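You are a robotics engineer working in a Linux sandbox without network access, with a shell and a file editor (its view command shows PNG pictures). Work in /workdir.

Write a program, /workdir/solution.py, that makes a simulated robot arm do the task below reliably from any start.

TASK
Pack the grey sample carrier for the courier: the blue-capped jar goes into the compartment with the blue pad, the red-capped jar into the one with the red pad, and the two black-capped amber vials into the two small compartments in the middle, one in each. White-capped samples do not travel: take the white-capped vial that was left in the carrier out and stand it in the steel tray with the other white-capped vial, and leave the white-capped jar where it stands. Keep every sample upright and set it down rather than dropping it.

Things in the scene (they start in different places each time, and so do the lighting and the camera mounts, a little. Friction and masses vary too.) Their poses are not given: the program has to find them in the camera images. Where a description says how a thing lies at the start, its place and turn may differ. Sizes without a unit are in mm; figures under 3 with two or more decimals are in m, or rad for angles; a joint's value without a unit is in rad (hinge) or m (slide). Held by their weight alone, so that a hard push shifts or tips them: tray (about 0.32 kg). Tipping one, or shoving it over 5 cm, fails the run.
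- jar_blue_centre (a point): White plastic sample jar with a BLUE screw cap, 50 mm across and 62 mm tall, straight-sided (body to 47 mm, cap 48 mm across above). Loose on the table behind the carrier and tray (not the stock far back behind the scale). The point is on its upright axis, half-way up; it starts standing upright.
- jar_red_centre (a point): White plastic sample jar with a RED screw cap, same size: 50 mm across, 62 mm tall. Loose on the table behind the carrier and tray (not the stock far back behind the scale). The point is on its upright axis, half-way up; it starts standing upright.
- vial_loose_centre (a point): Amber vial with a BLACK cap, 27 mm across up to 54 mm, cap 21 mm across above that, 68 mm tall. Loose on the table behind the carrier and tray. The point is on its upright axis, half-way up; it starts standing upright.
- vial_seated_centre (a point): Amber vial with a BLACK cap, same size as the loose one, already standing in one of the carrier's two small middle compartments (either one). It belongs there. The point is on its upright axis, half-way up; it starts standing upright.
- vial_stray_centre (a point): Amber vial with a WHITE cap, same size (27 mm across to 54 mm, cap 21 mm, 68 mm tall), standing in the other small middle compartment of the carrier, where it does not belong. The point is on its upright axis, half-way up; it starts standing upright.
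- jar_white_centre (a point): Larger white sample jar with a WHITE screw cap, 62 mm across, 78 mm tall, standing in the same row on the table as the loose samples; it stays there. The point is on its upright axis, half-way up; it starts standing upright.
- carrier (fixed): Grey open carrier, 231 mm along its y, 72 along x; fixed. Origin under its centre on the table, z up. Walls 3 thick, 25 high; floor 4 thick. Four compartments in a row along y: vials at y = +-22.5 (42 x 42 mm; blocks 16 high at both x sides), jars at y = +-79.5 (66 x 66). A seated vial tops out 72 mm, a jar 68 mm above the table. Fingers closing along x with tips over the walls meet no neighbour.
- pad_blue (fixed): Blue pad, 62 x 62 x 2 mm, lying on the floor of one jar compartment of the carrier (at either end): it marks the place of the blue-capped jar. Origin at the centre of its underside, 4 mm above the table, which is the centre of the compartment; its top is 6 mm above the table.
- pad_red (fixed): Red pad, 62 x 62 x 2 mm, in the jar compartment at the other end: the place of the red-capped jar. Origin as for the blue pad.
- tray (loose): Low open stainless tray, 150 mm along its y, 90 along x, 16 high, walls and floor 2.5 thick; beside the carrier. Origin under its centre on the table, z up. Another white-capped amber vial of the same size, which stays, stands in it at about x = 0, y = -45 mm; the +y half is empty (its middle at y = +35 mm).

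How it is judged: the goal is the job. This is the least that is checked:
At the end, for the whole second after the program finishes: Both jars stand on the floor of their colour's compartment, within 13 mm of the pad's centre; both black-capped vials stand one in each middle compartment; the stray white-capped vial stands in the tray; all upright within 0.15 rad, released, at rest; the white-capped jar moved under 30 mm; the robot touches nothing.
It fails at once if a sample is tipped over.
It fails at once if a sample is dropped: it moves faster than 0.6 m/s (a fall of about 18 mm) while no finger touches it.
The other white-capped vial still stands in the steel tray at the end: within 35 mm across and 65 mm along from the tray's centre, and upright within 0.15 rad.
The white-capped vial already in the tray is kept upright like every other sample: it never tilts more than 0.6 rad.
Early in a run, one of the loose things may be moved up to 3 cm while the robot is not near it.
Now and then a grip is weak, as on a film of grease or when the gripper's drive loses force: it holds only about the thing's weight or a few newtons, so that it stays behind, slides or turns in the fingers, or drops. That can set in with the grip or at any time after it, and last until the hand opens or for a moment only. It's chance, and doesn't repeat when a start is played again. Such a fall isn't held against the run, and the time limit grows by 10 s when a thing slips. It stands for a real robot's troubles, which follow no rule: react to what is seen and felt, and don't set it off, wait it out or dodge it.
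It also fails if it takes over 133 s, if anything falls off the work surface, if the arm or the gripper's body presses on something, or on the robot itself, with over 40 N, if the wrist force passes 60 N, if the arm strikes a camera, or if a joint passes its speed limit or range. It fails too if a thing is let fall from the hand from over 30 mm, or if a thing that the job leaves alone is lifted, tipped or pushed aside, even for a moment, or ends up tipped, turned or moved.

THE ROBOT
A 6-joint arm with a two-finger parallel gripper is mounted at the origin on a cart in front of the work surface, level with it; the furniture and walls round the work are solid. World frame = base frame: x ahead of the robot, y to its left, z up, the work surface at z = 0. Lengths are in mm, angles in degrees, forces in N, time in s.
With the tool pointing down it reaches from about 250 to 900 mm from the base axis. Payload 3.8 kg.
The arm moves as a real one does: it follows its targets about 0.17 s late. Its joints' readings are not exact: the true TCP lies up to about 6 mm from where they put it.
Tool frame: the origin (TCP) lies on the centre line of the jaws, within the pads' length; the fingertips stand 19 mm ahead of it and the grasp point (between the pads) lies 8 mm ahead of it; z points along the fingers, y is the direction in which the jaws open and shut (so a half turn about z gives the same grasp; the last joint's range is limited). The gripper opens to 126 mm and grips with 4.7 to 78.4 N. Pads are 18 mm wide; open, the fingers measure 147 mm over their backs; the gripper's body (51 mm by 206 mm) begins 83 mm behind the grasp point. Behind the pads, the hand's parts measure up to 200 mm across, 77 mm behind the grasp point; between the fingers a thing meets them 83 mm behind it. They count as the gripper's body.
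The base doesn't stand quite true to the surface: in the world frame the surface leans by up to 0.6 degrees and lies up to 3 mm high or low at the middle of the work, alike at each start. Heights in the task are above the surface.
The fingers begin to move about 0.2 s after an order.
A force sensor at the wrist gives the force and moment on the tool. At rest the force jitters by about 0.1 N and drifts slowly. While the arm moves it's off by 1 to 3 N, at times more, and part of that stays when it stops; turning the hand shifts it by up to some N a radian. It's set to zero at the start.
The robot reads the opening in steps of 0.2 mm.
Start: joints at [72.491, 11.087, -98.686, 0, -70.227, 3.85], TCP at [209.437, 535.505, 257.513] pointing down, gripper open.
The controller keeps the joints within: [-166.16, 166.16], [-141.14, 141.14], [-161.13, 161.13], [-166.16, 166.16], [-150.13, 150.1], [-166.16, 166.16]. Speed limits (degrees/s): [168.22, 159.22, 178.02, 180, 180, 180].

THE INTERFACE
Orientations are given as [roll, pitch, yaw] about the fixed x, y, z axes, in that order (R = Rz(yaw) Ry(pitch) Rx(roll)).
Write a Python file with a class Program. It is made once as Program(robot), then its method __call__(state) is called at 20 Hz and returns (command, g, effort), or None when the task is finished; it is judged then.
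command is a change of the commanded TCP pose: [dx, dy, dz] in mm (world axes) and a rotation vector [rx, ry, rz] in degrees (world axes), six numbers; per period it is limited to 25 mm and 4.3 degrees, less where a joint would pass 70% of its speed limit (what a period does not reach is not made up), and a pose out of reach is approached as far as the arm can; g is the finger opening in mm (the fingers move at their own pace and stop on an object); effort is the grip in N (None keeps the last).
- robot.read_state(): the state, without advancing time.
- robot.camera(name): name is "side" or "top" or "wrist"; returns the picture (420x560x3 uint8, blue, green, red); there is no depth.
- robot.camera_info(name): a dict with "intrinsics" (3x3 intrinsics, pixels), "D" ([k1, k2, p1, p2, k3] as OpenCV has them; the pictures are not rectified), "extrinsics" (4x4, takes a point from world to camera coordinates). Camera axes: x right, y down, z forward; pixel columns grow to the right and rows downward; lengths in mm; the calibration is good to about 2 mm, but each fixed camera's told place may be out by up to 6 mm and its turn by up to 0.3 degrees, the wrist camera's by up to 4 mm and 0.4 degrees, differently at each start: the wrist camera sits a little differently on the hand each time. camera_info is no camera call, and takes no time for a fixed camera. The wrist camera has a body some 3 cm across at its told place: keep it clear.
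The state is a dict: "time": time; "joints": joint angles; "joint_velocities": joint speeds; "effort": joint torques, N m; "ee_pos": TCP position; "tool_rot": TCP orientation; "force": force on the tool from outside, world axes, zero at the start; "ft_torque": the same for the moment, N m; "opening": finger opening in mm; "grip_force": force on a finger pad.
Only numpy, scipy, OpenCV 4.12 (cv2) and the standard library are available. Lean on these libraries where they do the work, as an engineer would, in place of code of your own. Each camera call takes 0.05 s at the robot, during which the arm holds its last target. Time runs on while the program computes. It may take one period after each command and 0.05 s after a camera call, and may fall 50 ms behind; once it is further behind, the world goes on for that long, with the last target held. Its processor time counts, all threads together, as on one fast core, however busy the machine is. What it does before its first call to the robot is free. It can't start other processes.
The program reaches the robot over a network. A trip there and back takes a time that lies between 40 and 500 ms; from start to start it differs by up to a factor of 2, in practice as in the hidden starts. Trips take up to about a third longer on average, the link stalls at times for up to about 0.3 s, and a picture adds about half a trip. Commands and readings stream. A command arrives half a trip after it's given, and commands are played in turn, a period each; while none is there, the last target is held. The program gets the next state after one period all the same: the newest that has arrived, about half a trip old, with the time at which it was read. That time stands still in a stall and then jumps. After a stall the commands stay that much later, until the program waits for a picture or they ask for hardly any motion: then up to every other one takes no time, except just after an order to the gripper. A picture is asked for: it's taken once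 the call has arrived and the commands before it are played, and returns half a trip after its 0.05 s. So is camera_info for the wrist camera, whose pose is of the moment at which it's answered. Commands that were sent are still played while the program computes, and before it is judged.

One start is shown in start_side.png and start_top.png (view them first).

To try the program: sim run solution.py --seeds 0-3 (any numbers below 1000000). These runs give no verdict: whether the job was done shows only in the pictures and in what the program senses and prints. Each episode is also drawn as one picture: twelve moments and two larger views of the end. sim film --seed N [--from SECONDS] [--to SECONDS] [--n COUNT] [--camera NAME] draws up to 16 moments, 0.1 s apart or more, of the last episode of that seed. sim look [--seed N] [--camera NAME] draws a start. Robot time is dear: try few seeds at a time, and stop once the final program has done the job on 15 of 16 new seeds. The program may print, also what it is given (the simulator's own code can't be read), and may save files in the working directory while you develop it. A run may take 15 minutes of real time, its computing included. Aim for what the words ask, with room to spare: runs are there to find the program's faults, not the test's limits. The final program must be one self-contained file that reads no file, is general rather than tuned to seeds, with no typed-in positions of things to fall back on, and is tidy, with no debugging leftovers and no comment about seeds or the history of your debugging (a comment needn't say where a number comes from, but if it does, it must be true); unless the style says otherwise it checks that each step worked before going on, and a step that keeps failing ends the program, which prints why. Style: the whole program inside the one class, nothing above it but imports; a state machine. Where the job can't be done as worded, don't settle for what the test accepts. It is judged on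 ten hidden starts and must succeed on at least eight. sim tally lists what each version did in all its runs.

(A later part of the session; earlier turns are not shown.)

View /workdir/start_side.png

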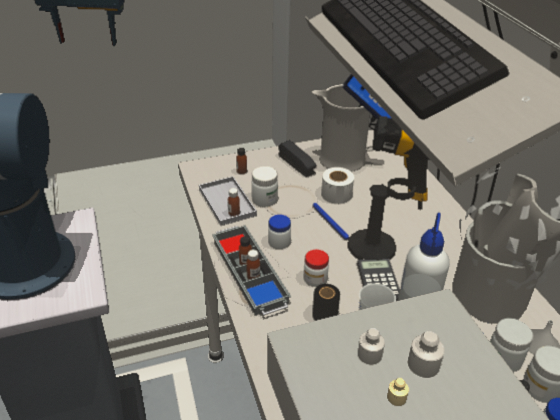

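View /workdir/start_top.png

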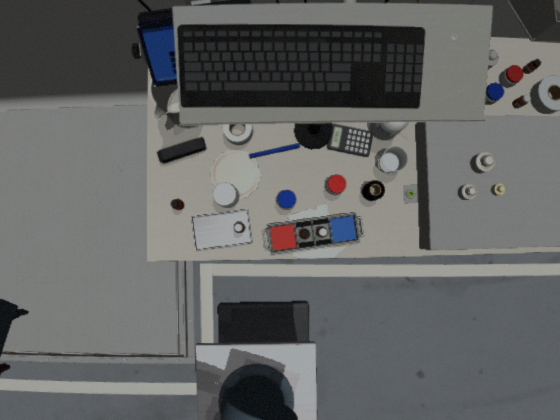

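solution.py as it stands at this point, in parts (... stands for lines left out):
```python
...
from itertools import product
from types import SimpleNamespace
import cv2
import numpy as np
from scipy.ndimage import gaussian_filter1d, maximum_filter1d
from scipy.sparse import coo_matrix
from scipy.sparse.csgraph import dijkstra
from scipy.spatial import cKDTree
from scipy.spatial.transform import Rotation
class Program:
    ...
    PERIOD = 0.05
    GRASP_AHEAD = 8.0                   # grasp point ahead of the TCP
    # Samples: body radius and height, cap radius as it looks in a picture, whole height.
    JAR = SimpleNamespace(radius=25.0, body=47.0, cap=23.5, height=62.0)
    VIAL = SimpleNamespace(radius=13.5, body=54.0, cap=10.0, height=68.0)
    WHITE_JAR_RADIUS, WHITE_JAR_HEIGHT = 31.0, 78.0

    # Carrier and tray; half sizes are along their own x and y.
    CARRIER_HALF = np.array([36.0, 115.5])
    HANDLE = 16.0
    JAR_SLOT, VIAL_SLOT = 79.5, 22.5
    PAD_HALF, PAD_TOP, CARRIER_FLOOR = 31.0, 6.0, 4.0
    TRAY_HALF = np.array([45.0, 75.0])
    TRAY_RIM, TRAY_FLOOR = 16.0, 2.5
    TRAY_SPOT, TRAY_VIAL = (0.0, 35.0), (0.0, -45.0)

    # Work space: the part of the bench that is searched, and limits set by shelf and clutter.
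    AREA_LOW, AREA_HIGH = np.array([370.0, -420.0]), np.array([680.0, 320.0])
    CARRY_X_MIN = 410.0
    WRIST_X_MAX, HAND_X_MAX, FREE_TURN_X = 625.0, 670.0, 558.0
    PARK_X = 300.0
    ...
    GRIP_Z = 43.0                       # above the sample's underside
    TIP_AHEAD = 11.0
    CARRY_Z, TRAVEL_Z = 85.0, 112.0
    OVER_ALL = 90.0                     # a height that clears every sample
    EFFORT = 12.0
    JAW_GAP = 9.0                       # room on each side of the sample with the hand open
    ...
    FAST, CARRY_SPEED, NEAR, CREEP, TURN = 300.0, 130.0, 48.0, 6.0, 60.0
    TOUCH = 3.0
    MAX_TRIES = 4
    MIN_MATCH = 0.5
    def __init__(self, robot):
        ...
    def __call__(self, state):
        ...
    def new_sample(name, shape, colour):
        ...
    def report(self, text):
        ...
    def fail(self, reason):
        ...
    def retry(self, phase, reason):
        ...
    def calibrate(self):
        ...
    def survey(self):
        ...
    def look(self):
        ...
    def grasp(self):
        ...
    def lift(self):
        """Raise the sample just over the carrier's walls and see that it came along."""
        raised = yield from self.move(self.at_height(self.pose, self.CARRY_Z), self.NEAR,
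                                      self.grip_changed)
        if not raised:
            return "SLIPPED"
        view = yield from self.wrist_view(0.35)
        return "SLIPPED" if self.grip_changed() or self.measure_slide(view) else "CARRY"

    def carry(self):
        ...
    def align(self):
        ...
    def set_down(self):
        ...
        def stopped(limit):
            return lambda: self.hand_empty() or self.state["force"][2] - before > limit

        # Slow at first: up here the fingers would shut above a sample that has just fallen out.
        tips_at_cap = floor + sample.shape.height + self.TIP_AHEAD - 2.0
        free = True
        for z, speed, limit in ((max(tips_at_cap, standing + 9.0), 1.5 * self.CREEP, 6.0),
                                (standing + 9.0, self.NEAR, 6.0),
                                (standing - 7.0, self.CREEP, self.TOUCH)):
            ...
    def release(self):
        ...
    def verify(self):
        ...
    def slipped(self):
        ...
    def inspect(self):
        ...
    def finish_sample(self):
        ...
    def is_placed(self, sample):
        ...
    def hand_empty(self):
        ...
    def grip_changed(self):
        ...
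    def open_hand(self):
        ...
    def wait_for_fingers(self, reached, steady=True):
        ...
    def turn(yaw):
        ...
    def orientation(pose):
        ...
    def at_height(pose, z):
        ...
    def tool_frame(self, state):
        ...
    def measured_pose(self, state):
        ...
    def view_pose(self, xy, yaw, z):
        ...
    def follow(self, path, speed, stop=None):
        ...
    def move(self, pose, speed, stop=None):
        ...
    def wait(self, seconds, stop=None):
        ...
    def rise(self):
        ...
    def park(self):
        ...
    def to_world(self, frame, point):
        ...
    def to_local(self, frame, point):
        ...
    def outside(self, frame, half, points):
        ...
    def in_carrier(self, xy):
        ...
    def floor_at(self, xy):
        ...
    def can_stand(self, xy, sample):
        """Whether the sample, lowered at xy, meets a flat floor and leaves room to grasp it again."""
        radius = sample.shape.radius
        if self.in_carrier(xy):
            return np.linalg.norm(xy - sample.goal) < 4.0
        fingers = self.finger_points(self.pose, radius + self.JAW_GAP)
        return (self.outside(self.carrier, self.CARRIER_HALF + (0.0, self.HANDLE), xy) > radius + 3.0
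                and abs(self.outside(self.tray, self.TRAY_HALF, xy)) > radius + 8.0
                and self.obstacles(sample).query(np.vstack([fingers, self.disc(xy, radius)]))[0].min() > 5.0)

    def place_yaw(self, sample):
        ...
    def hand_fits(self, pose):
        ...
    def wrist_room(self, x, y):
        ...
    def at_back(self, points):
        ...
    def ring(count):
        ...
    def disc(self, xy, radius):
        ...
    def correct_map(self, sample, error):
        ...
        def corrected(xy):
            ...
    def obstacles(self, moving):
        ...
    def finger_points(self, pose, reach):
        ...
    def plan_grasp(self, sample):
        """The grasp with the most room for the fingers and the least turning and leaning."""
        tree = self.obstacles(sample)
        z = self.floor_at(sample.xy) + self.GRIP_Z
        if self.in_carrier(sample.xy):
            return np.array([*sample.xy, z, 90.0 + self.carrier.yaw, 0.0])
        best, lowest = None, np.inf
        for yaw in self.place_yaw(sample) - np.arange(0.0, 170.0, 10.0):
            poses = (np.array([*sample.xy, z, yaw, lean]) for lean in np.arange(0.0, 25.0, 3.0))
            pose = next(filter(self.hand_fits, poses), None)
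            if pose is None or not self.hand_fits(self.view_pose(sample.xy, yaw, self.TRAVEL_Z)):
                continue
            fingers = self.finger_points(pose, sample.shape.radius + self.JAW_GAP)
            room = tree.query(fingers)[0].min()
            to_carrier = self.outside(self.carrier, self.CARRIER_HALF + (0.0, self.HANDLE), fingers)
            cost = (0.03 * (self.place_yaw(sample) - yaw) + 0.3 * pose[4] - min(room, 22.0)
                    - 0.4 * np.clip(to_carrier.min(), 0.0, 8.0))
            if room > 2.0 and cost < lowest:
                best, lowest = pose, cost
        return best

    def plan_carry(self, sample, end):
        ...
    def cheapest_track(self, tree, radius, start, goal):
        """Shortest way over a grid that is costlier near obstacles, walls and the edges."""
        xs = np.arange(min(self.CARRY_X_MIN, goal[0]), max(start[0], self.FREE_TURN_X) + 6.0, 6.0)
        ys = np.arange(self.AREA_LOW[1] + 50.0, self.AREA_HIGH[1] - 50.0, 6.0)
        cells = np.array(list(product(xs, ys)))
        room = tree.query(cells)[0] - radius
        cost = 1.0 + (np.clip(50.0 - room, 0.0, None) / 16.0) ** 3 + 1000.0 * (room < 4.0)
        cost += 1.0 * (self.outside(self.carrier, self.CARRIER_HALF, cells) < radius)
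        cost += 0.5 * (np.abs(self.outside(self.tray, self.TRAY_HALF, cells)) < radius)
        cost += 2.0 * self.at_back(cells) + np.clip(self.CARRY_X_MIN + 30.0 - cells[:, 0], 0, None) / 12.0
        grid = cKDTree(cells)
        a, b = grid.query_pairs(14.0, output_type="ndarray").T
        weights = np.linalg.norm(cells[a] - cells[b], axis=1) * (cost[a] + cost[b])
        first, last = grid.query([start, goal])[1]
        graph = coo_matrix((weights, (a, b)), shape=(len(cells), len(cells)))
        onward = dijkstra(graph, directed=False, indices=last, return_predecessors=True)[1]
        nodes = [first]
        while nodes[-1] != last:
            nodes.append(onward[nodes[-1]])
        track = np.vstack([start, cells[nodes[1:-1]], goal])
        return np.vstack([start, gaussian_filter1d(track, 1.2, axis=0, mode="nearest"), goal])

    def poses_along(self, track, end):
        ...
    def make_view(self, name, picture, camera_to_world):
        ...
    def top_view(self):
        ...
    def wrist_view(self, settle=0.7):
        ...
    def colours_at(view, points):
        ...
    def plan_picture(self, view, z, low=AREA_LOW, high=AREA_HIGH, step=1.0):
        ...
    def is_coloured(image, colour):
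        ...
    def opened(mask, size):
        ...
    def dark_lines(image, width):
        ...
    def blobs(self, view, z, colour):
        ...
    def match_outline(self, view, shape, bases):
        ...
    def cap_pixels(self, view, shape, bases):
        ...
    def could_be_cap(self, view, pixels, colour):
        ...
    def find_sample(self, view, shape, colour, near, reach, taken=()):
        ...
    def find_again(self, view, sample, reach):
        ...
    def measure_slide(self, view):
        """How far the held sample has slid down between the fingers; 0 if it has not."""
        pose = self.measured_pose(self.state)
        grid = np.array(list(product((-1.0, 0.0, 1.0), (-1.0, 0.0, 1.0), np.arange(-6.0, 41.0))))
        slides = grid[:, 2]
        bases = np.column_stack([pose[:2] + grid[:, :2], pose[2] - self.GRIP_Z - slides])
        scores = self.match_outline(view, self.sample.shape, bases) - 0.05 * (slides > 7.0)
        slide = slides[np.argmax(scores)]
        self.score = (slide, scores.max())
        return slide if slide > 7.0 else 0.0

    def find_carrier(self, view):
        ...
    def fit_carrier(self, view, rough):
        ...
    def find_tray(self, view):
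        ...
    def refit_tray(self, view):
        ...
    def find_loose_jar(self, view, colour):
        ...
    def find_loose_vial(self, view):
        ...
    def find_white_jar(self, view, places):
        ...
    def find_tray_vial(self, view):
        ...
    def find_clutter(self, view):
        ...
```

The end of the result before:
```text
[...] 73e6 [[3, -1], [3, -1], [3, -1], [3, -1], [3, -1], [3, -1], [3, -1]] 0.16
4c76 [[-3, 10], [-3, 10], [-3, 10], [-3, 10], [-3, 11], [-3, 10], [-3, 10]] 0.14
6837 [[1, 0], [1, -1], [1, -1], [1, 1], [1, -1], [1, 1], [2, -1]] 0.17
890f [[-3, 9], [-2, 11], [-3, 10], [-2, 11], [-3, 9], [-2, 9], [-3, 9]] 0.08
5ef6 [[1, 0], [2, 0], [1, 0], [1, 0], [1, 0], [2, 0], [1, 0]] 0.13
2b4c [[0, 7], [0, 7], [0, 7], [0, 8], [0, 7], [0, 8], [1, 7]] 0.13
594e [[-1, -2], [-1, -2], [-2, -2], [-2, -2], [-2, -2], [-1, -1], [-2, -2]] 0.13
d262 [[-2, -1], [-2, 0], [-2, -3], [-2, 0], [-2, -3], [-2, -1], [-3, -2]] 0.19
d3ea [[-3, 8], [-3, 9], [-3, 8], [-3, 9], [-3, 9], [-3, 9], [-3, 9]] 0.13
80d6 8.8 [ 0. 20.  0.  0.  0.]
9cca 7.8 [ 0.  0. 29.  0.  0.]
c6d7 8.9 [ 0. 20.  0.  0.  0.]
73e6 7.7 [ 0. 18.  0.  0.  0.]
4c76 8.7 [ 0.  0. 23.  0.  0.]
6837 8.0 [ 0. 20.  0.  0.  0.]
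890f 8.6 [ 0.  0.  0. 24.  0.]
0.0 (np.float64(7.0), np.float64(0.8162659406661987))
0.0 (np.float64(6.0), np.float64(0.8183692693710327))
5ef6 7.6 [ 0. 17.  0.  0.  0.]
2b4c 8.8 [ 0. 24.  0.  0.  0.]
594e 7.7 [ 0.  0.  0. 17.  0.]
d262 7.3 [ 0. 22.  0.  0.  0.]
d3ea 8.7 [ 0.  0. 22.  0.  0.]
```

```bash
cd /workdir; python3 - <<'E'
import re
s=open('solution.py').read()
def R(a,b):
    global s
    assert s.count(a)==1,a
    s=s.replace(a,b)
s=re.sub(r'        self\.score = .*\n','',s)
R('''bases) - 0.05 * (slides > 7.0)
        slide = slides[np.argmax(scores)]
        return slide if slide > 7.0 else 0.0
''','''bases) - 0.02 * (slides > 4.0)
        slide = slides[np.argmax(scores)]
        return slide if slide > 4.0 else 0.0
''')
R("or self.measure_slide(view) else","or self.measure_slide(view) > 7.0 else")
R("(standing - 7.0,","(standing - 8.0,")
R('''        return (self.outside(self.carrier, self.CARRIER_HALF + (0.0, self.HANDLE), xy) > radius + 3.0
                and abs(self.outside(self.tray, self.TRAY_HALF, xy)) > radius + 8.0
                and self.obstacles(sample).query(np.vstack([fingers, self.disc(xy, radius)]))[0].min() > 5.0)
''','''        room = self.obstacles(sample).query(np.vstack([fingers, self.disc(xy, radius)]))[0].min()
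        return (room > 5.0 and self.outside(self.carrier, self.CARRIER_OUTER, xy) > radius + 3.0
                and abs(self.outside(self.tray, self.TRAY_HALF, xy)) > radius + 8.0)
''')
s=s.replace("self.CARRIER_HALF + (0.0, self.HANDLE)","self.CARRIER_OUTER")
R("    HANDLE = 16.0\n","    CARRIER_OUTER = np.array([36.0, 132.0])     # with its handles\n")
R("        cost += 2.0 * self.at_back(cells) + np.clip(self.CARRY_X_MIN + 30.0 - cells[:, 0], 0, None) / 12.0\n","        cost += 2.0 * self.at_back(cells)\n        cost += np.clip(self.CARRY_X_MIN + 30.0 - cells[:, 0], 0.0, None) / 12.0\n")
open('solution.py','w').write(s)
E
cat solution.py; awk 'length>104' solution.py
```

```text
"""Pack the sample carrier: both jars and the loose vial go in, the stray vial goes to the tray."""
from itertools import product
from types import SimpleNamespace

import cv2
import numpy as np
from scipy.ndimage import gaussian_filter1d, maximum_filter1d
from scipy.sparse import coo_matrix
from scipy.sparse.csgraph import dijkstra
from scipy.spatial import cKDTree
from scipy.spatial.transform import Rotation


class Program:
    """State machine. Each state is a generator that yields one command a period and returns
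    the name of the next state:

        CALIBRATE -> SURVEY -> LOOK -> GRASP -> LIFT -> CARRY -> ALIGN -> SET_DOWN -> RELEASE
        RELEASE -> VERIFY -> SURVEY if the sample stands in its place, otherwise LOOK again
        LIFT, CARRY, ALIGN, SET_DOWN -> SLIPPED when the grip weakens or the sample slides
        SURVEY -> INSPECT -> DONE when nothing is left to move; a step that keeps failing -> FAILED

    A hand pose is [x, y, z, yaw, lean]: the grasp point, with z above the table, the turn about
    the vertical, and the lean about the jaw axis. Lengths are in mm, angles in degrees.
    """

    PERIOD = 0.05
    GRASP_AHEAD = 8.0                   # grasp point ahead of the TCP

    # Samples: body radius and height, cap radius as it looks in a picture, whole height.
    JAR = SimpleNamespace(radius=25.0, body=47.0, cap=23.5, height=62.0)
    VIAL = SimpleNamespace(radius=13.5, body=54.0, cap=10.0, height=68.0)
    WHITE_JAR_RADIUS, WHITE_JAR_HEIGHT = 31.0, 78.0

    # Carrier and tray; half sizes are along their own x and y.
    CARRIER_HALF = np.array([36.0, 115.5])
    CARRIER_OUTER = np.array([36.0, 132.0])     # with its handles
    JAR_SLOT, VIAL_SLOT = 79.5, 22.5
    PAD_HALF, PAD_TOP, CARRIER_FLOOR = 31.0, 6.0, 4.0
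    TRAY_HALF = np.array([45.0, 75.0])
    TRAY_RIM, TRAY_FLOOR = 16.0, 2.5
    TRAY_SPOT, TRAY_VIAL = (0.0, 35.0), (0.0, -45.0)

    # Work space: the part of the bench that is searched, and limits set by shelf and clutter.
    AREA_LOW, AREA_HIGH = np.array([370.0, -420.0]), np.array([680.0, 320.0])
    CARRY_X_MIN = 410.0
    WRIST_X_MAX, HAND_X_MAX, FREE_TURN_X = 625.0, 670.0, 558.0
    PARK_X = 300.0

    # Heights of the grasp point, and the grip.
    GRIP_Z = 43.0                       # above the sample's underside
    TIP_AHEAD = 11.0
    CARRY_Z, TRAVEL_Z = 85.0, 112.0
    OVER_ALL = 90.0                     # a height that clears every sample
    EFFORT = 12.0
    JAW_GAP = 9.0                       # room on each side of the sample with the hand open

    # Speeds in mm/s and deg/s, force in N.
    FAST, CARRY_SPEED, NEAR, CREEP, TURN = 300.0, 130.0, 48.0, 6.0, 60.0
    TOUCH = 3.0

    MAX_TRIES = 4
    MIN_MATCH = 0.5

    def __init__(self, robot):
        self.robot = robot
        self.handlers = {
            "CALIBRATE": self.calibrate, "SURVEY": self.survey, "LOOK": self.look,
            "GRASP": self.grasp, "LIFT": self.lift, "CARRY": self.carry, "ALIGN": self.align,
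            "SET_DOWN": self.set_down, "RELEASE": self.release, "VERIFY": self.verify,
            "SLIPPED": self.slipped, "INSPECT": self.inspect,
        }
        self.phase = "CALIBRATE"
        self.steps = self.calibrate()
        self.state = None
        self.pose = None                # commanded hand pose
        self.opening = 100.0
        self.table_z = 0.0
        self.top_shift = np.zeros(3)    # takes the top camera's positions to the arm's
        self.lens = {}
        self.hand_eye = None
        self.carrier = self.tray = self.tray_vial = None
        self.clutter = np.empty((0, 2))
        self.map_fresh = False          # positions are as the top camera gave them
        self.blue = self.new_sample("blue-capped jar", self.JAR, "blue")
        self.red = self.new_sample("red-capped jar", self.JAR, "red")
        self.stray = self.new_sample("stray vial", self.VIAL, "white")
        self.loose = self.new_sample("loose vial", self.VIAL, "black")
        self.seated = self.new_sample("seated vial", self.VIAL, "black")
        self.jobs = [self.stray, self.loose, self.blue, self.red]
        self.sample = None              # the one being moved
        self.hold = None                # how it sits in the hand
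        self.grasp_pose = None
        self.misses = 0

    def __call__(self, state):
        self.state = state
        while self.phase not in ("DONE", "FAILED"):
            try:
                return next(self.steps), self.opening, self.EFFORT
            except StopIteration as end:
                self.phase = end.value
                if self.phase in self.handlers:
                    self.steps = self.handlers[self.phase]()
        return None

    @staticmethod
    def new_sample(name, shape, colour):
        return SimpleNamespace(name=name, shape=shape, colour=colour, xy=None, goal=None,
                               placed=False, tries=0)

    def report(self, text):
        print(f"{self.state['time']:6.1f} s  {text}")

    def fail(self, reason):
        self.report(f"stopped in {self.phase}: {reason}")
        return "FAILED"

    def retry(self, phase, reason):
        """Go to `phase` for another attempt, unless the same step keeps failing."""
        self.misses += 1
        if self.misses >= self.MAX_TRIES:
            return self.fail(reason)
        self.report(f"{reason}; trying again")
        return phase

    # ------------------------------------------------------------------ states

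    def calibrate(self):
        """Find the carrier, and from two views of it the wrist camera's true place on the hand."""
        if self.hand_eye is None:
            self.lens = {name: self.robot.camera_info(name) for name in ("top", "wrist")}
            state = self.robot.read_state()
            self.hand_eye = np.linalg.inv(self.lens["wrist"]["extrinsics"] @ self.tool_frame(state))
            self.pose = self.measured_pose(state)
        else:
            yield from self.park()
        top = self.top_view()
        rough = self.find_carrier(top)
        if rough is None:
            return self.retry("CALIBRATE", "no carrier in the top picture")

        fits, turns = [], []
        for yaw in (0.0, 90.0):
            nadir = rough.xy + self.turn(yaw) @ (38.0, 0.0)
            yield from self.move(self.view_pose(nadir, yaw, 160.0), self.FAST)
            view = yield from self.wrist_view()
            fits.append(self.fit_carrier(view, rough))
            turns.append(self.turn(yaw) @ np.diag([1.0, -1.0]))
        if None in fits:
            return self.retry("CALIBRATE", "the wrist camera did not find both pads")
        error = np.linalg.solve(turns[0] - turns[1], fits[0].xy - fits[1].xy)
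        if np.linalg.norm(error) > 12.0:
            return self.retry("CALIBRATE", "the two views of the carrier disagree")

        self.carrier = fits[1]
        self.carrier.xy = self.carrier.xy - turns[1] @ error
        self.carrier.yaw = np.mean([fit.yaw for fit in fits])
        rise = np.mean([fit.rise for fit in fits])
        self.hand_eye[:2, 3] -= error
        self.table_z += rise
        shift = np.append(self.carrier.xy - rough.xy, 0.0)
        self.top_shift += shift

        view = yield from self.wrist_view(0.4)
        self.pose = self.measured_pose(self.state)
        slots = [self.to_world(self.carrier, (0.0, side * self.VIAL_SLOT)) for side in (-1, 1)]
        vials = [self.find_sample(view, self.VIAL, "either", slot, 9.0) for slot in slots]
        if any(xy is None for xy in vials):
            return self.retry("CALIBRATE", "two vials are not seen in the carrier")
        bases = np.column_stack([vials, [self.CARRIER_FLOOR] * 2])
        light = (self.cap_pixels(view, self.VIAL, bases).mean(axis=(1, 2))
                 + self.cap_pixels(top, self.VIAL, bases - shift).mean(axis=(1, 2)))
        if light.max() < 1.3 * light.min():
            return self.retry("CALIBRATE", "cannot tell which vial has the white cap")
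        white = int(np.argmax(light))
        self.stray.xy, self.seated.xy = vials[white], vials[1 - white]
        self.loose.goal, self.seated.goal = slots[white], slots[1 - white]
        for jar, side in ((self.blue, 1), (self.red, -1)):
            jar.goal = self.to_world(self.carrier, (0.0, side * rough.blue_side * self.JAR_SLOT))
        self.misses = 0
        return "SURVEY"

    def survey(self):
        """With the arm out of the way, map the bench afresh and choose the next sample."""
        todo = [sample for sample in self.jobs if not sample.placed]
        if not todo:
            return "INSPECT"
        yield from self.park()
        view = self.top_view()
        self.tray = self.find_tray(view)
        if self.tray is None:
            return self.retry("SURVEY", "no tray in the top picture")
        if not self.stray.placed:
            self.stray.goal = self.to_world(self.tray, self.TRAY_SPOT)
        for sample in todo:
            if sample.xy is None or not self.in_carrier(sample.xy):
                if sample.shape is self.JAR:
                    xy = self.find_loose_jar(view, sample.colour)
                else:
                    xy = self.find_loose_vial(view) if sample is self.loose else sample.xy
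                if xy is None:
                    return self.retry("SURVEY", f"the {sample.name} is not standing on the bench")
                sample.xy = xy
        self.tray_vial = self.find_tray_vial(view)
        self.clutter = self.find_clutter(view)
        self.map_fresh = True
        self.sample = todo[0]
        if self.sample.shape is self.JAR:
            self.sample = min(todo, key=lambda jar: np.linalg.norm(jar.xy - jar.goal))
        return "LOOK"

    def look(self):
        """Locate the sample with the wrist camera straight above it, and plan the grasp."""
        sample = self.sample
        if sample.tries >= self.MAX_TRIES:
            return self.fail(f"the {sample.name} is not in its place after {sample.tries} tries")
        self.opening = 2 * (sample.shape.radius + self.JAW_GAP)
        for _ in range(3):
            self.grasp_pose = self.plan_grasp(sample)
            if self.grasp_pose is None:
                return self.fail(f"the hand has no room to reach the {sample.name}")
            pose = self.view_pose(sample.xy, self.grasp_pose[3], self.TRAVEL_Z)
            yield from self.move(pose, self.FAST)
            view = yield from self.wrist_view()
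            found = self.find_again(view, sample, 45.0)
            if found is None:
                return self.retry("SURVEY", f"the wrist camera finds no upright {sample.name}")
            moved = np.linalg.norm(found - sample.xy)
            if moved < 12.0 and self.map_fresh and not self.in_carrier(found):
                self.correct_map(sample, found - sample.xy)
            sample.xy, self.map_fresh = found, False
            if moved < 15.0:
                if self.is_placed(sample):
                    return self.finish_sample()
                self.grasp_pose = self.plan_grasp(sample)
                return "LOOK" if self.grasp_pose is None else "GRASP"
        return self.retry("SURVEY", f"the pictures of the {sample.name} disagree")

    def grasp(self):
        """Lower the open hand round the sample and close it."""
        sample = self.sample
        sample.tries += 1
        yield from self.move(self.at_height(self.grasp_pose, self.TRAVEL_Z - 12.0), self.FAST / 2)
        yield from self.wait(0.25)
        before = self.state["force"]
        clear = yield from self.move(
            self.grasp_pose, self.NEAR, lambda: self.state["force"][2] - before[2] > 8.0)
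        if not clear:
            self.report(f"the fingers met something on the way to the {sample.name}")
            yield from self.rise()
            return "LOOK"
        yield from self.wait(0.25)
        self.opening = 0.0
        width = 2 * sample.shape.radius
        yield from self.wait_for_fingers(lambda opening: opening < width + 3.0)
        if abs(self.state["opening"] - width) > 3.0:
            self.report(f"the fingers closed to {self.state['opening']:.1f} mm on the {sample.name}")
            yield from self.open_hand()
            yield from self.rise()
            return "LOOK"
        self.hold = SimpleNamespace(width=self.state["opening"], force=self.EFFORT, slide=0.0,
                                    origin=sample.xy, spot=None)
        return "LIFT"

    def lift(self):
        """Raise the sample just over the carrier's walls and see that it came along."""
        raised = yield from self.move(self.at_height(self.pose, self.CARRY_Z), self.NEAR,
                                      self.grip_changed)
        if not raised:
            return "SLIPPED"
        view = yield from self.wrist_view(0.35)
        return "SLIPPED" if self.grip_changed() or self.measure_slide(view) > 7.0 else "CARRY"

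    def carry(self):
        """Take the sample over its place, low and round the other things."""
        sample = self.sample
        end = np.array([*sample.goal, self.CARRY_Z + self.hold.slide, self.place_yaw(sample),
                        self.pose[4]])
        yield from self.move(self.at_height(self.pose, end[2]), self.NEAR)
        path = self.plan_carry(sample, end)
        arrived = yield from self.follow(path, self.CARRY_SPEED, self.grip_changed)
        return "ALIGN" if arrived else "SLIPPED"

    def align(self):
        """Over the place, see how low the sample hangs and whether the tray is still there."""
        view = yield from self.wrist_view(0.35)
        if self.hand_empty():
            return "SLIPPED"
        self.hold.slide = self.measure_slide(view)
        if self.hold.slide:
            self.report(f"the {self.sample.name} has slid {self.hold.slide:.0f} mm in the fingers")
        if self.sample is self.stray:
            self.refit_tray(view)
        self.hold.spot = self.sample.goal
        return "SET_DOWN"

    def set_down(self):
        """Lower the sample onto the chosen spot until the wrist feels it stand."""
        sample, spot = self.sample, self.hold.spot
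        floor = self.floor_at(spot)
        standing = floor + self.GRIP_Z + self.hold.slide
        above = np.array([*spot, *self.pose[2:]])
        yield from self.move(above, self.NEAR)
        before = self.state["force"][2]

        def stopped(limit):
            return lambda: self.hand_empty() or self.state["force"][2] - before > limit

        # Slow at first: up here the fingers would shut above a sample that has just fallen out.
        tips_at_cap = floor + sample.shape.height + self.TIP_AHEAD - 2.0
        free = True
        for z, speed, limit in ((max(tips_at_cap, standing + 9.0), 1.5 * self.CREEP, 6.0),
                                (standing + 9.0, self.NEAR, 6.0),
                                (standing - 8.0, self.CREEP, self.TOUCH)):
            if free and z < self.pose[2]:
                free = yield from self.move(self.at_height(above, z), speed, stopped(limit))
        if free:
            yield from self.wait(0.5, stopped(self.TOUCH))
< truncated lines 320-651 >
...------------------------------------------------------------ pictures

    def make_view(self, name, picture, camera_to_world):
        lens = self.lens[name]
        image = cv2.undistort(picture, lens["intrinsics"], lens["D"]).astype(np.float32)
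        return SimpleNamespace(image=image, eye=camera_to_world[:3, 3],
                               matrix=lens["intrinsics"] @ np.linalg.inv(camera_to_world)[:3])

    def top_view(self):
        frame = np.linalg.inv(self.lens["top"]["extrinsics"])
        frame[:3, 3] += self.top_shift
        return self.make_view("top", self.robot.camera("top"), frame)

    def wrist_view(self, settle=0.7):
        """Let the arm come to rest and take a wrist picture."""
        yield from self.wait(settle)
        picture = self.robot.camera("wrist")
        self.state = self.robot.read_state()
        return self.make_view("wrist", picture, self.tool_frame(self.state) @ self.hand_eye)

    @staticmethod
    def colours_at(view, points):
        """Picture colours at world points given as an array of shape (rows, columns, 3)."""
        pixels = cv2.perspectiveTransform(points.astype(np.float32), view.matrix)
        return cv2.remap(view.image, pixels, None, cv2.INTER_LINEAR, borderMode=cv2.BORDER_REPLICATE)

    def plan_picture(self, view, z, low=AREA_LOW, high=AREA_HIGH, step=1.0):
        """The picture laid onto the level plane at height z, and each pixel's world xy."""
        x, y = np.meshgrid(*(np.arange(a, b, step) for a, b in zip(low, high)), indexing="ij")
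        return self.colours_at(view, np.dstack([x, y, np.full_like(x, z)])), np.dstack([x, y])

    @staticmethod
    def is_coloured(image, colour):
        b, g, r = np.moveaxis(image, -1, 0)
        if colour == "blue":
            return (b - r > 0.22 * (b + r) + 12.0) & (b > 1.2 * g)
        if colour == "red":
            return (r - g > 0.25 * (r + g) + 12.0) & (g - b < 0.16 * (r - b))
        return (r - b > 0.3 * (r + b) + 6.0) & (g - b > 0.16 * (r - b))     # amber

    @staticmethod
    def opened(mask, size):
        kernel = cv2.getStructuringElement(cv2.MORPH_ELLIPSE, (size, size))
        return cv2.morphologyEx(mask.astype(np.uint8), cv2.MORPH_OPEN, kernel)

    @staticmethod
    def dark_lines(image, width):
        """Strength of dark lines narrower than `width` pixels; edges of shadows give none."""
        grey = np.log(image.mean(axis=2) + 10.0)
        lines = cv2.morphologyEx(grey, cv2.MORPH_BLACKHAT, np.ones((width, width))).clip(max=0.25)
        return cv2.GaussianBlur(lines, (0, 0), 0.7)

    def blobs(self, view, z, colour):
        """Broad patches of a colour on the plane z, each as the world xy of its square mm."""
        image, xy = self.plan_picture(view, z)
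        count, labels = cv2.connectedComponents(self.opened(self.is_coloured(image, colour), 21))
        return [xy[labels == label] for label in range(1, count)]

    def match_outline(self, view, shape, bases):
        """Edge match of the outlines of a sample's cap and body, for each place of its base."""
        ring = self.ring(36)
        eye = view.eye - bases.mean(axis=0)
        points, normals = [], []
        for radius, low, high in ((shape.cap, shape.body + 2.0, shape.height - 1.0),
                                  (shape.radius - 0.4, 1.0, shape.body - 5.0)):
            facing = ring @ eye > radius
            points.append(ring * radius + np.outer(np.where(facing, low, high), (0.0, 0.0, 1.0)))
            normals.append(ring)
        for side in ring[facing != np.roll(facing, 1)]:
            points.append(side * radius + np.outer(np.linspace(low, high, 6), (0.0, 0.0, 1.0)))
            normals.append(np.tile(side, (6, 1)))
        points, across = np.vstack(points), 0.8 * np.vstack(normals)
        inner = self.colours_at(view, bases[:, None] + (points - across))
        outer = self.colours_at(view, bases[:, None] + (points + across))
        channels = np.ones(3, np.float32)
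        contrast = (cv2.absdiff(inner, outer) @ channels) / ((inner + outer) @ channels + 60.0)
        return np.sqrt(contrast / 0.3).clip(max=1.3).mean(axis=1)

    def cap_pixels(self, view, shape, bases):
        """Colours seen where the cap's top would be, for each place of the base."""
        spots = self.disc(np.zeros(2), 0.6 * shape.cap)[::5]
        return self.colours_at(view, bases[:, None] + np.column_stack(
            [spots, np.full(len(spots), shape.height)]))

    def could_be_cap(self, view, pixels, colour):
        """Loose for black and white: a black cap in glare is as light as a white one in shade."""
        if colour in ("red", "blue"):
            return self.is_coloured(pixels, colour).mean(axis=1) > 0.5
        light = pixels.mean(axis=(1, 2)) / np.percentile(view.image[::8, ::8], 85.0)
        low, high = {"black": (0.0, 0.6), "white": (0.35, np.inf), "either": (0.0, np.inf)}[colour]
        tinted = sum(self.is_coloured(pixels, name) for name in ("red", "blue", "amber"))
        return (low <= light) & (light < high) & (tinted.mean(axis=1) < 0.5)

    def find_sample(self, view, shape, colour, near, reach, taken=()):
        """Where an upright sample stands within `reach` of a place, or None."""
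        floor = self.floor_at(near)
        for span, pitch in ((reach, 1.0), (1.5, 0.25)):
            steps = np.arange(-span, span + pitch / 2, pitch)
            x, y = np.meshgrid(near[0] + steps, near[1] + steps)
            bases = np.column_stack([x.ravel(), y.ravel(), np.full(x.size, floor)])
            scores = self.match_outline(view, shape, bases)
            scores *= self.could_be_cap(view, self.cap_pixels(view, shape, bases), colour)
            for xy in taken:
                scores *= np.linalg.norm(bases[:, :2] - xy, axis=1) > 18.0
            near = bases[np.argmax(scores), :2]
        return near if scores.max() > self.MIN_MATCH else None

    def find_again(self, view, sample, reach):
        """Where a sample stands near its last known place, not mistaking another for it."""
        taken = [other.xy for other in self.jobs + [self.seated] if other is not sample]
        return self.find_sample(view, sample.shape, sample.colour, sample.xy, reach,
                                taken + [self.tray_vial])

    def measure_slide(self, view):
        """How far the held sample has slid down between the fingers; 0 if it has not."""
        pose = self.measured_pose(self.state)
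        grid = np.array(list(product((-1.0, 0.0, 1.0), (-1.0, 0.0, 1.0), np.arange(-6.0, 41.0))))
        slides = grid[:, 2]
        bases = np.column_stack([pose[:2] + grid[:, :2], pose[2] - self.GRIP_Z - slides])
        scores = self.match_outline(view, self.sample.shape, bases) - 0.02 * (slides > 4.0)
        slide = slides[np.argmax(scores)]
        return slide if slide > 4.0 else 0.0

    def find_carrier(self, view):
        """Rough pose of the carrier from its blue and red pads."""
        pads = [[blob.mean(axis=0) for blob in self.blobs(view, self.PAD_TOP, colour)
                 if 2400 < len(blob) < 4600] for colour in ("blue", "red")]
        for blue, red in product(*pads):
            if abs(np.linalg.norm(blue - red) - 2 * self.JAR_SLOT) < 12.0:
                side = np.sign(blue[1] - red[1])
                along = side * (blue - red)
                return SimpleNamespace(xy=(blue + red) / 2, blue_side=side,
                                       yaw=np.degrees(np.arctan2(-along[0], along[1])))
        return None

    def fit_carrier(self, view, rough):
        """Exact pose of the carrier, and the table's rise, from the pads' outer parts."""
        image, xy = self.plan_picture(view, self.PAD_TOP, rough.xy - (70.0, 135.0),
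                                      rough.xy + (70.0, 135.0), 0.5)
        local = self.to_local(rough, xy)
        ends = []
        for side in (-1, 1):
            colour = "blue" if side == rough.blue_side else "red"
            mask = self.opened(self.is_coloured(image, colour), 15) > 0
            points = local[mask & (np.abs(local - (0.0, side * self.JAR_SLOT)).max(axis=2) < 48.0)]
            if len(points) < 9000:
                return None
            edge = np.percentile(side * points[:, 1], 97.0)
            strip = points[np.abs(side * points[:, 1] - edge + 20.0) < 15.0]
            middle = np.percentile(strip[:, 0], [10.0, 90.0]).mean()
            core = side * points[np.abs(points[:, 0] - middle) < 20.0, 1]
            # The outermost 800 pixels of this 40 mm wide band are its last 5 mm.
            ends.append((middle, side * (np.sort(core)[-800:].mean() + 2.5)))
        ends = self.to_world(rough, ends)
        along = ends[1] - ends[0]
        scale = 2 * (self.JAR_SLOT + self.PAD_HALF) / np.linalg.norm(along)
        if abs(scale - 1.0) > 0.06:
            return None
        slant = np.degrees(np.arctan2(-along[0], along[1])) - rough.yaw
        return SimpleNamespace(xy=view.eye[:2] + (ends.mean(axis=0) - view.eye[:2]) * scale,
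                               yaw=rough.yaw + slant * 110.5 / 89.0,
                               rise=(view.eye[2] - self.PAD_TOP) * (1.0 - scale))

    def find_tray(self, view):
        """Pose of the tray from the thin dark line of its rim in the top picture."""
        image, xy = self.plan_picture(view, self.TRAY_RIM / 2, step=2.0)
        lines = self.dark_lines(image, 5)
        apart = self.outside(self.carrier, self.CARRIER_HALF + (45.0, 75.0), xy) > 0.0
        cells = np.dstack(np.meshgrid(*[np.arange(-90.0, 91.0, 2.0)] * 2, indexing="ij"))
        best = SimpleNamespace(score=0.0)
        for yaw in np.arange(-20.0, 21.0, 2.0):
            rim = self.outside(SimpleNamespace(xy=np.zeros(2), yaw=yaw), self.TRAY_HALF - 1.0, cells)
            line, floor = np.abs(rim) < 1.5, np.abs(rim + 10.0) < 3.0
            kernel = (line / line.sum() - floor / floor.sum()).astype(np.float32)
            scores = cv2.filter2D(lines, -1, kernel, borderType=cv2.BORDER_CONSTANT) * apart
            k = np.unravel_index(np.argmax(scores), scores.shape)
            if scores[k] > best.score:
                best = SimpleNamespace(score=scores[k], xy=xy[k], yaw=yaw)
        return best if best.score > 0.05 else None

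    def refit_tray(self, view):
        """Follow the tray if the rim of its free half shows that it has been moved."""
        across, along = np.meshgrid(np.arange(-90.0, 91.0), np.arange(-15.0, 121.0), indexing="ij")
        local = np.dstack([across, along])
        plane = np.dstack([self.to_world(self.tray, local), np.full_like(across, self.TRAY_RIM)])
        lines = self.dark_lines(self.colours_at(view, plane), 9)
        from_hand = local - self.to_local(self.tray, self.pose[:2])
        lines[(np.abs(from_hand[..., 0]) < 17.0) & (from_hand[..., 1] < 15.0)] = 0.0    # the vial
        # Each pixel is tried as the middle of the tray's end wall; all three sides must show.
        end, side = cv2.blur(lines, (3, 80)), cv2.blur(lines, (40, 3))
        half, length = (self.TRAY_HALF - 2.5).astype(int)
        sides = [np.roll(side, (sign * half, 22), axis=(0, 1)) for sign in (-1, 1)]
        shifts = local - (0.0, length)
        distance = np.linalg.norm(shifts, axis=2)
        scores = np.minimum(end, np.minimum(*sides)) * (distance < 42.0) / (1.0 + distance / 80.0)
        if scores.max() > 0.04:
            shift = self.turn(self.tray.yaw) @ shifts[np.unravel_index(np.argmax(scores), end.shape)]
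            self.tray.xy, self.tray_vial = self.tray.xy + shift, self.tray_vial + shift
            self.stray.goal = self.to_world(self.tray, self.TRAY_SPOT)

    def find_loose_jar(self, view, colour):
        for blob in self.blobs(view, self.JAR.height - 3.0, colour):
            centre = blob.mean(axis=0)
            if (1200 < len(blob) < 2500 and np.linalg.norm(blob - centre, axis=1).max() < 34.0
                    and not self.in_carrier(centre)):
                return centre
        return None

    def find_loose_vial(self, view):
        """The small dark, brownish spot that stands by itself on the open bench."""
        image, xy = self.plan_picture(view, self.VIAL.height / 2, step=2.0)
        bench = np.median(image, axis=(0, 1))
        image = image / bench
        spot = cv2.GaussianBlur(image, (0, 0), 3.0)
        bright = spot.max(axis=2)
        candidates = ((bright == cv2.erode(bright, np.ones((9, 9)))) & (bright < 0.6)
                      & (self.outside(self.carrier, self.CARRIER_HALF, xy) > 12.0)
                      & (self.outside(self.tray, self.TRAY_HALF, xy) > 8.0))
        best, highest = None, 0.3
        for centre, colour in zip(xy[candidates], spot[candidates]):
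            distance = np.linalg.norm(xy - centre, axis=2)
            around = np.percentile(image[np.abs(distance - 24.0) < 3.0].max(axis=1), 25.0)
            score = around - colour[0] + 2.0 * (colour[2] - colour[0])
            if score > highest:
                near = (distance < 22.0) & (image[..., 0] < colour[0] + 0.15)
                best, highest = xy[near].mean(axis=0), score
        return best

    def find_white_jar(self, view, places):
        """The place where an even disc of the jar's size is lighter than its surroundings all round."""
        centres = np.column_stack([places, np.full(len(places), self.WHITE_JAR_HEIGHT)])[:, None]
        inner, outer = (self.colours_at(view, centres + self.ring(24) * radius).sum(axis=2) + 10.0
                        for radius in (self.WHITE_JAR_RADIUS - 5.5, self.WHITE_JAR_RADIUS + 1.5))
        scores = np.clip(1.0 - outer / inner, -0.02, 0.08).mean(axis=1)
        scores -= 0.15 * inner.std(axis=1) / inner.mean(axis=1)
        scores[inner.mean(axis=1) < 0.7 * np.median(inner)] = -1.0
        return places[np.argmax(scores)]

    def find_tray_vial(self, view):
        """The brownest spot near the place of the vial that stays in the tray."""
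        guess = self.to_world(self.tray, self.TRAY_VIAL)
        image, xy = self.plan_picture(view, 40.0, guess - 20.0, guess + 20.0)
        brown = cv2.GaussianBlur((image[..., 2] - image[..., 0]) / image.sum(axis=2), (0, 0), 8.0)
        return xy[np.unravel_index(np.argmax(brown), brown.shape)]

    def find_clutter(self, view):
        """Footprints of the tall things that stay: the white jar and whatever is dark."""
        image, xy = self.plan_picture(view, 45.0, step=2.0)
        grey = image.max(axis=2) / np.median(image.max(axis=2))
        bench = ((self.outside(self.carrier, self.CARRIER_OUTER, xy) > 14.0)
                 & (self.outside(self.tray, self.TRAY_HALF, xy) > 5.0)
                 & (xy[..., 0] > self.carrier.xy[0]))
        for sample in self.jobs:
            bench &= np.linalg.norm(xy - sample.xy, axis=2) > sample.shape.radius + 12.0
        dark = self.opened(grey < 0.4, 4) > 0

        white_jar = self.find_white_jar(view, xy[bench & (np.abs(xy[..., 1]) < 300.0)])
        return np.vstack([xy[dark & bench], self.disc(white_jar, self.WHITE_JAR_RADIUS + 1.0)])
```

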